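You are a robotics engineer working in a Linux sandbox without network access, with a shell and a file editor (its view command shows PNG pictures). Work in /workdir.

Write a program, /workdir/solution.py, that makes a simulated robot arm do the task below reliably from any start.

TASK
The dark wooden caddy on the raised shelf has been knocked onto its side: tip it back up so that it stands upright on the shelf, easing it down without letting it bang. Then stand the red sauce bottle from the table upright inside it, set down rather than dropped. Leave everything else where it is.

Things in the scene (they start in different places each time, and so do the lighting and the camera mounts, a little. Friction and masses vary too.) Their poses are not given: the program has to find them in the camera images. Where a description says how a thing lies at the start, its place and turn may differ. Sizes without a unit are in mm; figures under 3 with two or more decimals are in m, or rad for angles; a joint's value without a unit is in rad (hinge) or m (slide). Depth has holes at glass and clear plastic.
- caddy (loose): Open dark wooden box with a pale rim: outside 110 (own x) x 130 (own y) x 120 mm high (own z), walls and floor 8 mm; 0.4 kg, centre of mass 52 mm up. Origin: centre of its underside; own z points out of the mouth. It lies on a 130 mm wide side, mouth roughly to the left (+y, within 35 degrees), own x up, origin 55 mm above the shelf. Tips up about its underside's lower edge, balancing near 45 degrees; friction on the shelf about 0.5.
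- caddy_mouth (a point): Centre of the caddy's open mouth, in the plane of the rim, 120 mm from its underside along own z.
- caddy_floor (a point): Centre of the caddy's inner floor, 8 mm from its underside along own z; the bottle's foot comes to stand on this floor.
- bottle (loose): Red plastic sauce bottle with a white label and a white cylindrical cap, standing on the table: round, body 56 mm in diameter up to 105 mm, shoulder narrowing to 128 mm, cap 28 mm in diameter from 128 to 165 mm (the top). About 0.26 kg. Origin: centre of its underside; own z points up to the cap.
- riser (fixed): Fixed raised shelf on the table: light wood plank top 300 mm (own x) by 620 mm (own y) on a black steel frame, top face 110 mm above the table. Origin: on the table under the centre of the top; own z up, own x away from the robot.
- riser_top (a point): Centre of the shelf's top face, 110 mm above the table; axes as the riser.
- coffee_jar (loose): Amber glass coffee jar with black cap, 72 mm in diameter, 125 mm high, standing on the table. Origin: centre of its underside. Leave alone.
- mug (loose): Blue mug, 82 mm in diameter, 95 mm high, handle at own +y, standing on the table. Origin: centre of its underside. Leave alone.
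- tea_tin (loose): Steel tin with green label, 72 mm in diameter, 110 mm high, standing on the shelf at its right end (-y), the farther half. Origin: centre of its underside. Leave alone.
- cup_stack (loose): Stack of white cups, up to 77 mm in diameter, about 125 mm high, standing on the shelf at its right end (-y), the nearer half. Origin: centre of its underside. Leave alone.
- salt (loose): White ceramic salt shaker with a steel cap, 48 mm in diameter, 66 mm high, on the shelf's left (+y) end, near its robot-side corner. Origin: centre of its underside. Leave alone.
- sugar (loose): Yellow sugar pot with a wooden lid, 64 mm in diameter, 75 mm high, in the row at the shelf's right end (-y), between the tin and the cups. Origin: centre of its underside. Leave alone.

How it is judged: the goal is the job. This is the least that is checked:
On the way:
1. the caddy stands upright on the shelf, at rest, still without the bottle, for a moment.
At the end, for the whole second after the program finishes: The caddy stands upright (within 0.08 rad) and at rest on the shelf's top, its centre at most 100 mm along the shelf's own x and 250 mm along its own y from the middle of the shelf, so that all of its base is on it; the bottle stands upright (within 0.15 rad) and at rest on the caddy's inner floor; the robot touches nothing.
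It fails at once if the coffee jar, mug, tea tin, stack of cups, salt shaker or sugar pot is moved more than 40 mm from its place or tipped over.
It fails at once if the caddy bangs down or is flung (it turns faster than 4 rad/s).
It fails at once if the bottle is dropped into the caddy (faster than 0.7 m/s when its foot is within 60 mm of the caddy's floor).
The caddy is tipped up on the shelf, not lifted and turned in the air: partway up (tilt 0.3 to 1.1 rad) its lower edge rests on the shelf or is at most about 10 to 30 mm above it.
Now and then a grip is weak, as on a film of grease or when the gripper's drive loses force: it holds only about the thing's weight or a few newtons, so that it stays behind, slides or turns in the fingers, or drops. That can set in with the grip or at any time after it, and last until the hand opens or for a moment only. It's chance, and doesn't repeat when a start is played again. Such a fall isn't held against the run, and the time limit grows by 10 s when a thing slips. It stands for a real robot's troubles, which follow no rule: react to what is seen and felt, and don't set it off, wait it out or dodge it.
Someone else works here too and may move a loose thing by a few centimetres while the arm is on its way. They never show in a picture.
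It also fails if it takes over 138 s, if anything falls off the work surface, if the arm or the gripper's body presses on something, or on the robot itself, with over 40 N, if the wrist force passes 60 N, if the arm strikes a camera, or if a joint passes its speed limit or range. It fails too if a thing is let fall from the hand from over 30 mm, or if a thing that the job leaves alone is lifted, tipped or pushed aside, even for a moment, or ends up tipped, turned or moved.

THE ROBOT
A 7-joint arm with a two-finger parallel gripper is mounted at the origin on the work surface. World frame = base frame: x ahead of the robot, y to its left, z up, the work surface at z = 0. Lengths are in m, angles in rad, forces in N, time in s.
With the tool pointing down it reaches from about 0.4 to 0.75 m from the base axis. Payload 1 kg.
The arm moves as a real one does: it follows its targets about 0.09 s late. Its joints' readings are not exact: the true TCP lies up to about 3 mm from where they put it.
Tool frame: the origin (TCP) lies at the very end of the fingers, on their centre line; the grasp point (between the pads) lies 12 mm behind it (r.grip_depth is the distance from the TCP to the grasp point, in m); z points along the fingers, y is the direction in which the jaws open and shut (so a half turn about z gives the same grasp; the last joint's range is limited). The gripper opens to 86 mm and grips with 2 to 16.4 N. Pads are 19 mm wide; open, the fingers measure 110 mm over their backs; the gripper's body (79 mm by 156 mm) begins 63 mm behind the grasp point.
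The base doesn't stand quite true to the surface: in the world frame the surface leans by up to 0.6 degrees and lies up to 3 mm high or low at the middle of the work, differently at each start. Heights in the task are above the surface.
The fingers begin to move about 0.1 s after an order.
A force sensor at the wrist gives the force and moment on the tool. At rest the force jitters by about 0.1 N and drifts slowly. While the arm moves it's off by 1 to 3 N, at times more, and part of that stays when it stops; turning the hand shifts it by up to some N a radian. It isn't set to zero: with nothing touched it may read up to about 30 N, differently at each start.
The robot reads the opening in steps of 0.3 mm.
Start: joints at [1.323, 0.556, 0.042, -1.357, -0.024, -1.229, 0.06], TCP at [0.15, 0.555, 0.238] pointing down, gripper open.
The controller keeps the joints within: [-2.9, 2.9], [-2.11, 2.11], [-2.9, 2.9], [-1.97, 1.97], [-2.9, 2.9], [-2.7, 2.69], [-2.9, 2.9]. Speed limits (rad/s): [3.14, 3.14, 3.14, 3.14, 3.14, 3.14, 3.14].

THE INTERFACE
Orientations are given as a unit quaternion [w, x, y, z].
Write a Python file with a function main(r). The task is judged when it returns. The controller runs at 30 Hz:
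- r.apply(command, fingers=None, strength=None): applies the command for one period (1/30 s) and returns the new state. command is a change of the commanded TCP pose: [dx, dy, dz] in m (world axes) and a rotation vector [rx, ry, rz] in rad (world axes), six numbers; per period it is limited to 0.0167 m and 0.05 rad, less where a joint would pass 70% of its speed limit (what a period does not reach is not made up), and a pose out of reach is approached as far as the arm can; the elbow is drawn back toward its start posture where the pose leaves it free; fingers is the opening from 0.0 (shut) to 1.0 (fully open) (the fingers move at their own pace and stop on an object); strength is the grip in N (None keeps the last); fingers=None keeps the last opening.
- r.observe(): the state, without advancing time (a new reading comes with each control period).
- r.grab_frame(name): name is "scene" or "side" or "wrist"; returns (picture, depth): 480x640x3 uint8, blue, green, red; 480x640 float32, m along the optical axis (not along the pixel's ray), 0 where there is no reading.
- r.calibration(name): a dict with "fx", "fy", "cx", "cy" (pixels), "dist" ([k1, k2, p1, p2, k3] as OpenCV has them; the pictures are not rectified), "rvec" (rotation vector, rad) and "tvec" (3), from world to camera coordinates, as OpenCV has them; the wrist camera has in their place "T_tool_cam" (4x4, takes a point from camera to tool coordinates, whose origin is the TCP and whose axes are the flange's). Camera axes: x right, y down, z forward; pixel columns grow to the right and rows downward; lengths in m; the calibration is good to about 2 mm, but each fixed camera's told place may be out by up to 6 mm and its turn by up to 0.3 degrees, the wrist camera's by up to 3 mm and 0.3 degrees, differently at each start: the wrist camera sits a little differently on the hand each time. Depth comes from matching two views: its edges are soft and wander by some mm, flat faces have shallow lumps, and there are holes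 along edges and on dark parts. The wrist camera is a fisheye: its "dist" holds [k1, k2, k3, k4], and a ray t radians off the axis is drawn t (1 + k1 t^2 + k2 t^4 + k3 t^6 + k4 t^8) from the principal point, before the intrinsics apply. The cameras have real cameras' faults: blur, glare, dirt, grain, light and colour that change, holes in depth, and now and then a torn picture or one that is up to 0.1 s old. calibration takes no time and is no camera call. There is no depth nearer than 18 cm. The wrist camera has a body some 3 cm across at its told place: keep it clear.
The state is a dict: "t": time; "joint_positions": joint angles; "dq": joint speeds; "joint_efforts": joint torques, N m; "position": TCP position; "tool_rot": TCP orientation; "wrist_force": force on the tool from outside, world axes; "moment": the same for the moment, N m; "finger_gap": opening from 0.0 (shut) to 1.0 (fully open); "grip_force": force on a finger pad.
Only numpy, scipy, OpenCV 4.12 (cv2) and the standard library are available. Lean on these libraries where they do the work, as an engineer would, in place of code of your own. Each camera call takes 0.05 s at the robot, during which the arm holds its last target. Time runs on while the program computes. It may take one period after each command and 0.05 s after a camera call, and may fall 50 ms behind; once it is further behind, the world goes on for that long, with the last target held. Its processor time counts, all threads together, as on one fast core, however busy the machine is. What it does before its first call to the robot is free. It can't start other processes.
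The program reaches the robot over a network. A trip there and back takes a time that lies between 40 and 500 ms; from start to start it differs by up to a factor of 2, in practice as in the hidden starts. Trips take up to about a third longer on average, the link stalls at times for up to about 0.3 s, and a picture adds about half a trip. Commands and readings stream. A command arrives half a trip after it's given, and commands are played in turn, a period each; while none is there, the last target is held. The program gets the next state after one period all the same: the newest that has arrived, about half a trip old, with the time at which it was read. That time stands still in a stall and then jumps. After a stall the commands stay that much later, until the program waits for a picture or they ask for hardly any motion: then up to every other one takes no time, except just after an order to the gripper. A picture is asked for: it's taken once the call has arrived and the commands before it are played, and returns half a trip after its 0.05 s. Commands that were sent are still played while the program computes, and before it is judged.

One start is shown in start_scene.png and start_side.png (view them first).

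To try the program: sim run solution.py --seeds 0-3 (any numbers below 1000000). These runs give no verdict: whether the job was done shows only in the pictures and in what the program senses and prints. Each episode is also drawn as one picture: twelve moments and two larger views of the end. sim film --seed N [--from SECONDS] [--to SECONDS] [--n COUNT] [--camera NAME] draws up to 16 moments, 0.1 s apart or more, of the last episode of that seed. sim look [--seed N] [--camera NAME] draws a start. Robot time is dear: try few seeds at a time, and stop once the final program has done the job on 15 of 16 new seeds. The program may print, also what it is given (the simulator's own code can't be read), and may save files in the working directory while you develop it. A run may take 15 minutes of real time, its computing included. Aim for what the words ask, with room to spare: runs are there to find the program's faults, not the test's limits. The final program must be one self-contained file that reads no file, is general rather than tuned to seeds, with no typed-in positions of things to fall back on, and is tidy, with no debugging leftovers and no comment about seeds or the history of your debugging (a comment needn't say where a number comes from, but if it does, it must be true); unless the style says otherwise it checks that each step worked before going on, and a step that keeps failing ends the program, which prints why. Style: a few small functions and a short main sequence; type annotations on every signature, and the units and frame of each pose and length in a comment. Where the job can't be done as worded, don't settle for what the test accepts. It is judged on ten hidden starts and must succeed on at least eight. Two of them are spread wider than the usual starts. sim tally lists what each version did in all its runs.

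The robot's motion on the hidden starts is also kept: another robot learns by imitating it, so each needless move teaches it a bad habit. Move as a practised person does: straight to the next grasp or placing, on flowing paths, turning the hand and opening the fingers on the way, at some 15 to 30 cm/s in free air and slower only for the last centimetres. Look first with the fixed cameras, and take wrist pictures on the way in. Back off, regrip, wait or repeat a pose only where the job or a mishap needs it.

View /workdir/start_scene.png

View /workdir/start_side.png

```bash
cd /workdir; ls -la; sim --help; sim run --help; sim film --help; sim look --help; nproc; python3 -c "import cv2,scipy,numpy;print(cv2.__version__,scipy.__version__,numpy.__version__)"; python3 -c "import matplotlib"
```

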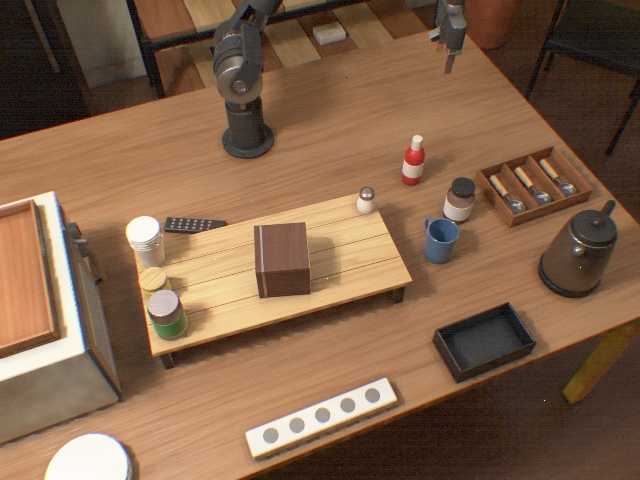

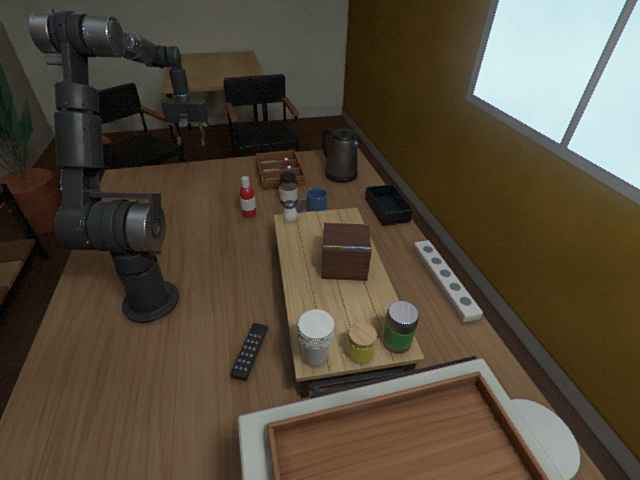

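```text
total 976
drwxr-xr-x  3 agent agent   4096 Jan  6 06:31 .
drwxr-xr-x 23 root  root    4096 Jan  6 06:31 ..
drwxr-xr-x  2 agent agent   4096 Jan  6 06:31 pics
-rw-r--r--  1 agent agent 492880 Jan  1  1970 start_scene.png
-rw-r--r--  1 agent agent 488486 Jan  1  1970 start_side.png
usage: sim [-h] {run,look,film,tally} ...

positional arguments:
  {run,look,film,tally}

options:
  -h, --help            show this help message and exit
usage: sim run [-h] [--seeds SEEDS] [--film] program

positional arguments:
  program

options:
  -h, --help     show this help message and exit
  --seeds SEEDS
  --film
usage: sim film [-h] [--seed SEED] [--from START] [--to STOP] [--n N]
                [--camera CAMERA]

options:
  -h, --help       show this help message and exit
  --seed SEED
  --from START
  --to STOP
  --n N
  --camera CAMERA
usage: sim look [-h] [--seed SEED] [--camera CAMERA]

options:
  -h, --help       show this help message and exit
  --seed SEED
  --camera CAMERA
4
4.12.0 1.16.1 2.3.5
Traceback (most recent call last):
  File "<string>", line 1, in <module>
    import matplotlib
ModuleNotFoundError: No module named 'matplotlib'
```

```bash
cd /workdir; mkdir -p d; cat > cap.py <<'E'
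import numpy as np, pickle, time, os
def main(r):
    s=r.observe(); print(s, r.grip_depth, [a for a in dir(r) if not a.startswith('_')])
    out={'s':s}
    for n in ('scene','side','wrist'):
        out[n]=[r.grab_frame(n) for _ in range(2)]; out[n+'_c']=r.calibration(n)
        print(n,out[n+'_c'], r.observe()['t'])
    for i in range(3): print(r.apply([0]*6)['t'])
    k=len([f for f in os.listdir('d') if f.startswith('cap')])
    pickle.dump(out,open('d/cap_%d_%d.pkl'%(k,int(abs(out['scene_c']['tvec'][0])*1e5)),'wb'))
E
sim run cap.py --seeds 0-3; ls d pics
```

```text
seed 0: ran (5.62 s)
  peaks (forces smoothed over 0.04 s; joint_speed as a share of its limit): {'wrist_N': 0.14, 'joint_speed': 0.0}
  printed:
    {'t': 0.0, 'joint_positions': array([ 1.32254471,  0.55587491,  0.04357754, -1.35714626, -0.02160056,
           -1.22930597,  0.06030314]), 'dq': array([-0.0089303 , -0.00187536, -0.00578191,  0.00081593, -0.00043999,
            0.0059186 ,  0.00034427]), 'joint_efforts': array([-1.63360609e-02, -4.02441832e+01, -1.78263498e+00,  1.25542712e+01,
           -6.32717521e-01, -2.37832605e-02,  6.64909330e-03]), 'position': array([0.14924027, 0.55525323, 0.23820298]), 'tool_rot': array([-0.00092672,  0.79411068,  0.60777173, -0.00094518]), 'wrist_force': array([  4.95242947,   9.6486329 , -16.16975642]), 'moment': array([ 0.24739341, -0.30524027, -0.10759803]), 'grip_force': 0.0, 'finger_gap': 0.9986439092822071} 0.0115 ['Unreachable', 'apply', 'calibration', 'grab_frame', 'grip_depth', 'observe']
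    scene {'fx': 616.6666666666666, 'fy': 616.6666666666666, 'cx': 319.5, 'cy': 239.5, 'dist': array([0., 0., 0., 0., 0.]), 'rvec': array([ 2.12430116,  1.44869258, -0.46668773]), 'tvec': array([-0.22991597, -0.31133915,  1.90998563])} 1.175
    side {'fx': 366.18, 'fy': 366.23, 'cx': 321.49, 'cy': 235.12, 'dist': array([-0.03299,  0.0374 ,  0.00034, -0.00014, -0.01302]), 'rvec': array([ 2.21643823, -0.29024557,  0.14875029]), 'tvec': array([-0.51566482,  0.19225586,  1.08290789])} 2.4333
    wrist {'fx': 419.3, 'fy': 419.0, 'cx': 319.5, 'cy': 239.5, 'dist': array([-0.012,  0.   ,  0.   ,  0.   ]), 'T_tool_cam': array([[ 1.37754315e-04, -9.63910498e-01, -2.66226470e-01,
             7.09297156e-02],
           [ 9.99999955e-01,  2.03585550e-04, -2.19677405e-04,
             1.69252583e-02],
           [ 2.65949219e-04, -2.66226428e-01,  9.63910483e-01,
            -1.44664138e-01],
           [ 0.00000000e+00,  0.00000000e+00,  0.00000000e+00,
             1.00000000e+00]])} 3.7417
    3.775
    3.8083
    3.8583
seed 1: ran (5.82 s)
  peaks (forces smoothed over 0.04 s; joint_speed as a share of its limit): {'wrist_N': 0.12, 'joint_speed': 0.0}
  printed:
    {'t': 0.0, 'joint_positions': array([ 1.32276923,  0.55587514,  0.04364062, -1.35714907, -0.02153484,
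           -1.22935928,  0.06030101]), 'dq': array([-9.15134324e-03, -8.23816887e-04,  6.08006739e-05,  5.17908253e-03,
           -9.98887721e-04, -2.99505565e-06,  1.31236002e-03]), 'joint_efforts': array([-2.65689506e-01, -4.00122646e+01, -1.82549806e+00,  1.26077105e+01,
           -6.41534226e-01, -6.46520400e-03,  6.46583004e-03]), 'position': array([0.14906309, 0.55528553, 0.23819572]), 'tool_rot': array([-0.00094461,  0.79403211,  0.60787427, -0.00099723]), 'wrist_force': array([ 1.47277448, -9.10558983, -4.16708832]), 'moment': array([-0.10382776,  0.02382356, -0.09926381]), 'grip_force': 0.0, 'finger_gap': 0.9986439092822071} 0.0115 ['Unreachable', 'apply', 'calibration', 'grab_frame', 'grip_depth', 'observe']
    scene {'fx': 616.6666666666666, 'fy': 616.6666666666666, 'cx': 319.5, 'cy': 239.5, 'dist': array([0., 0., 0., 0., 0.]), 'rvec': array([ 2.12524639,  1.40656465, -0.47747122]), 'tvec': array([-0.25105987, -0.30374921,  1.8882183 ])} 1.225
    side {'fx': 366.18, 'fy': 366.23, 'cx': 321.49, 'cy': 235.12, 'dist': array([-0.03299,  0.0374 ,  0.00034, -0.00014, -0.01302]), 'rvec': array([ 2.22958575, -0.33570335,  0.11914788]), 'tvec': array([-0.50318251,  0.21780791,  1.08516656])} 2.5583
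    wrist {'fx': 419.3, 'fy': 419.0, 'cx': 319.5, 'cy': 239.5, 'dist': array([-0.012,  0.   ,  0.   ,  0.   ]), 'T_tool_cam': array([[ 1.37754315e-04, -9.63910498e-01, -2.66226470e-01,
             7.09298559e-02],
           [ 9.99999955e-01,  2.03585550e-04, -2.19677405e-04,
             1.69245765e-02],
           [ 2.65949219e-04, -2.66226428e-01,  9.63910483e-01,
            -1.44667792e-01],
           [ 0.00000000e+00,  0.00000000e+00,  0.00000000e+00,
             1.00000000e+00]])} 3.9083
    3.9417
    4.0583
    4.0917
seed 2: ran (5.89 s)
  peaks (forces smoothed over 0.04 s; joint_speed as a share of its limit): {'wrist_N': 0.14, 'joint_speed': 0.0}
  printed:
    {'t': 0.0, 'joint_positions': array([ 1.32249438,  0.55587641,  0.04356101, -1.35714595, -0.02161718,
           -1.22928875,  0.06030107]), 'dq': array([-0.00289619,  0.00085622, -0.00118699, -0.00119412, -0.00073373,
            0.00101481,  0.00040264]), 'joint_efforts': array([-2.57406371e-02, -4.02945221e+01, -1.77840996e+00,  1.25438009e+01,
           -6.29012020e-01, -2.66097749e-02, -1.12190401e-03]), 'position': array([0.14928195, 0.55524679, 0.23820382]), 'tool_rot': array([-0.00092268,  0.79412794,  0.6077492 , -0.00093128]), 'wrist_force': array([ -0.36911754,  -3.54603985, -13.85176906]), 'moment': array([ 0.10469934,  0.19857799, -0.05446315]), 'grip_force': 0.0, 'finger_gap': 0.9986439092822071} 0.0115 ['Unreachable', 'apply', 'calibration', 'grab_frame', 'grip_depth', 'observe']
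    scene {'fx': 616.6666666666666, 'fy': 616.6666666666666, 'cx': 319.5, 'cy': 239.5, 'dist': array([0., 0., 0., 0., 0.]), 'rvec': array([ 2.13298687,  1.44623437, -0.48183058]), 'tvec': array([-0.2221032 , -0.33196034,  1.90731515])} 1.1583
    side {'fx': 366.18, 'fy': 366.23, 'cx': 321.49, 'cy': 235.12, 'dist': array([-0.03299,  0.0374 ,  0.00034, -0.00014, -0.01302]), 'rvec': array([ 2.24684755, -0.31313857,  0.16167412]), 'tvec': array([-0.5244748 ,  0.19470666,  1.08773189])} 2.6667
    wrist {'fx': 419.3, 'fy': 419.0, 'cx': 319.5, 'cy': 239.5, 'dist': array([-0.012,  0.   ,  0.   ,  0.   ]), 'T_tool_cam': array([[ 1.37754315e-04, -9.63910498e-01, -2.66226470e-01,
             7.09254793e-02],
           [ 9.99999955e-01,  2.03585550e-04, -2.19677405e-04,
             1.69204743e-02],
           [ 2.65949219e-04, -2.66226428e-01,  9.63910483e-01,
            -1.44670490e-01],
           [ 0.00000000e+00,  0.00000000e+00,  0.00000000e+00,
             1.00000000e+00]])} 4.025
    4.0583
    4.0917
    4.125
seed 3: ran (4.82 s)
  peaks (forces smoothed over 0.04 s; joint_speed as a share of its limit): {'wrist_N': 1.51, 'joint_speed': 0.01}
  printed:
    {'t': 0.0, 'joint_positions': array([ 1.32230301,  0.56701933,  0.04377001, -1.36629173, -0.02133128,
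           -1.22930269,  0.06029973]), 'dq': array([-0.00074446,  0.01295543,  0.00119799, -0.00902106,  0.00191171,
           -0.00276994,  0.00021099]), 'joint_efforts': array([ 3.01140749e-01, -3.00118473e+01, -1.70137243e+00,  8.88528184e+00,
           -6.05815658e-01, -5.66615084e-02,  8.15048504e-03]), 'position': array([0.14817954, 0.55091815, 0.22880528]), 'tool_rot': array([ 0.00535961,  0.79406306,  0.60774648, -0.00890719]), 'wrist_force': array([ 4.52601463, -0.07051997,  0.32047746]), 'moment': array([-0.00014371, -0.06192806, -0.03544768]), 'grip_force': 0.0, 'finger_gap': 0.9986439092822071} 0.0115 ['Unreachable', 'apply', 'calibration', 'grab_frame', 'grip_depth', 'observe']
    scene {'fx': 616.6666666666666, 'fy': 616.6666666666666, 'cx': 319.5, 'cy': 239.5, 'dist': array([0., 0., 0., 0., 0.]), 'rvec': array([ 2.13658809,  1.45081952, -0.46819294]), 'tvec': array([-0.21905671, -0.33872821,  1.90505733])} 0.9167
    side {'fx': 366.18, 'fy': 366.23, 'cx': 321.49, 'cy': 235.12, 'dist': array([-0.03299,  0.0374 ,  0.00034, -0.00014, -0.01302]), 'rvec': array([ 2.22363144, -0.30009172,  0.17065241]), 'tvec': array([-0.50227675,  0.19108361,  1.05809628])} 2.0083
    wrist {'fx': 419.3, 'fy': 419.0, 'cx': 319.5, 'cy': 239.5, 'dist': array([-0.012,  0.   ,  0.   ,  0.   ]), 'T_tool_cam': array([[ 1.37754315e-04, -9.63910498e-01, -2.66226470e-01,
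             7.09284080e-02],
           [ 9.99999955e-01,  2.03585550e-04, -2.19677405e-04,
             1.69236612e-02],
           [ 2.65949219e-04, -2.66226428e-01,  9.63910483e-01,
            -1.44666618e-01],
           [ 0.00000000e+00,  0.00000000e+00,  0.00000000e+00,
             1.00000000e+00]])} 3.0917
    3.125
    3.15
    3.1833
seed 0 drawn, picture: /workdir/pics/film_4_0.png
seed 1 drawn, picture: /workdir/pics/film_4_1.png
seed 2 drawn, picture: /workdir/pics/film_4_2.png
seed 3 drawn, picture: /workdir/pics/film_4_3.png
4 run
d:
cap_0_21905.pkl
cap_1_22210.pkl
cap_2_22991.pkl
cap_3_25105.pkl

pics:
film_4_0.png
film_4_1.png
film_4_2.png
film_4_3.png
```

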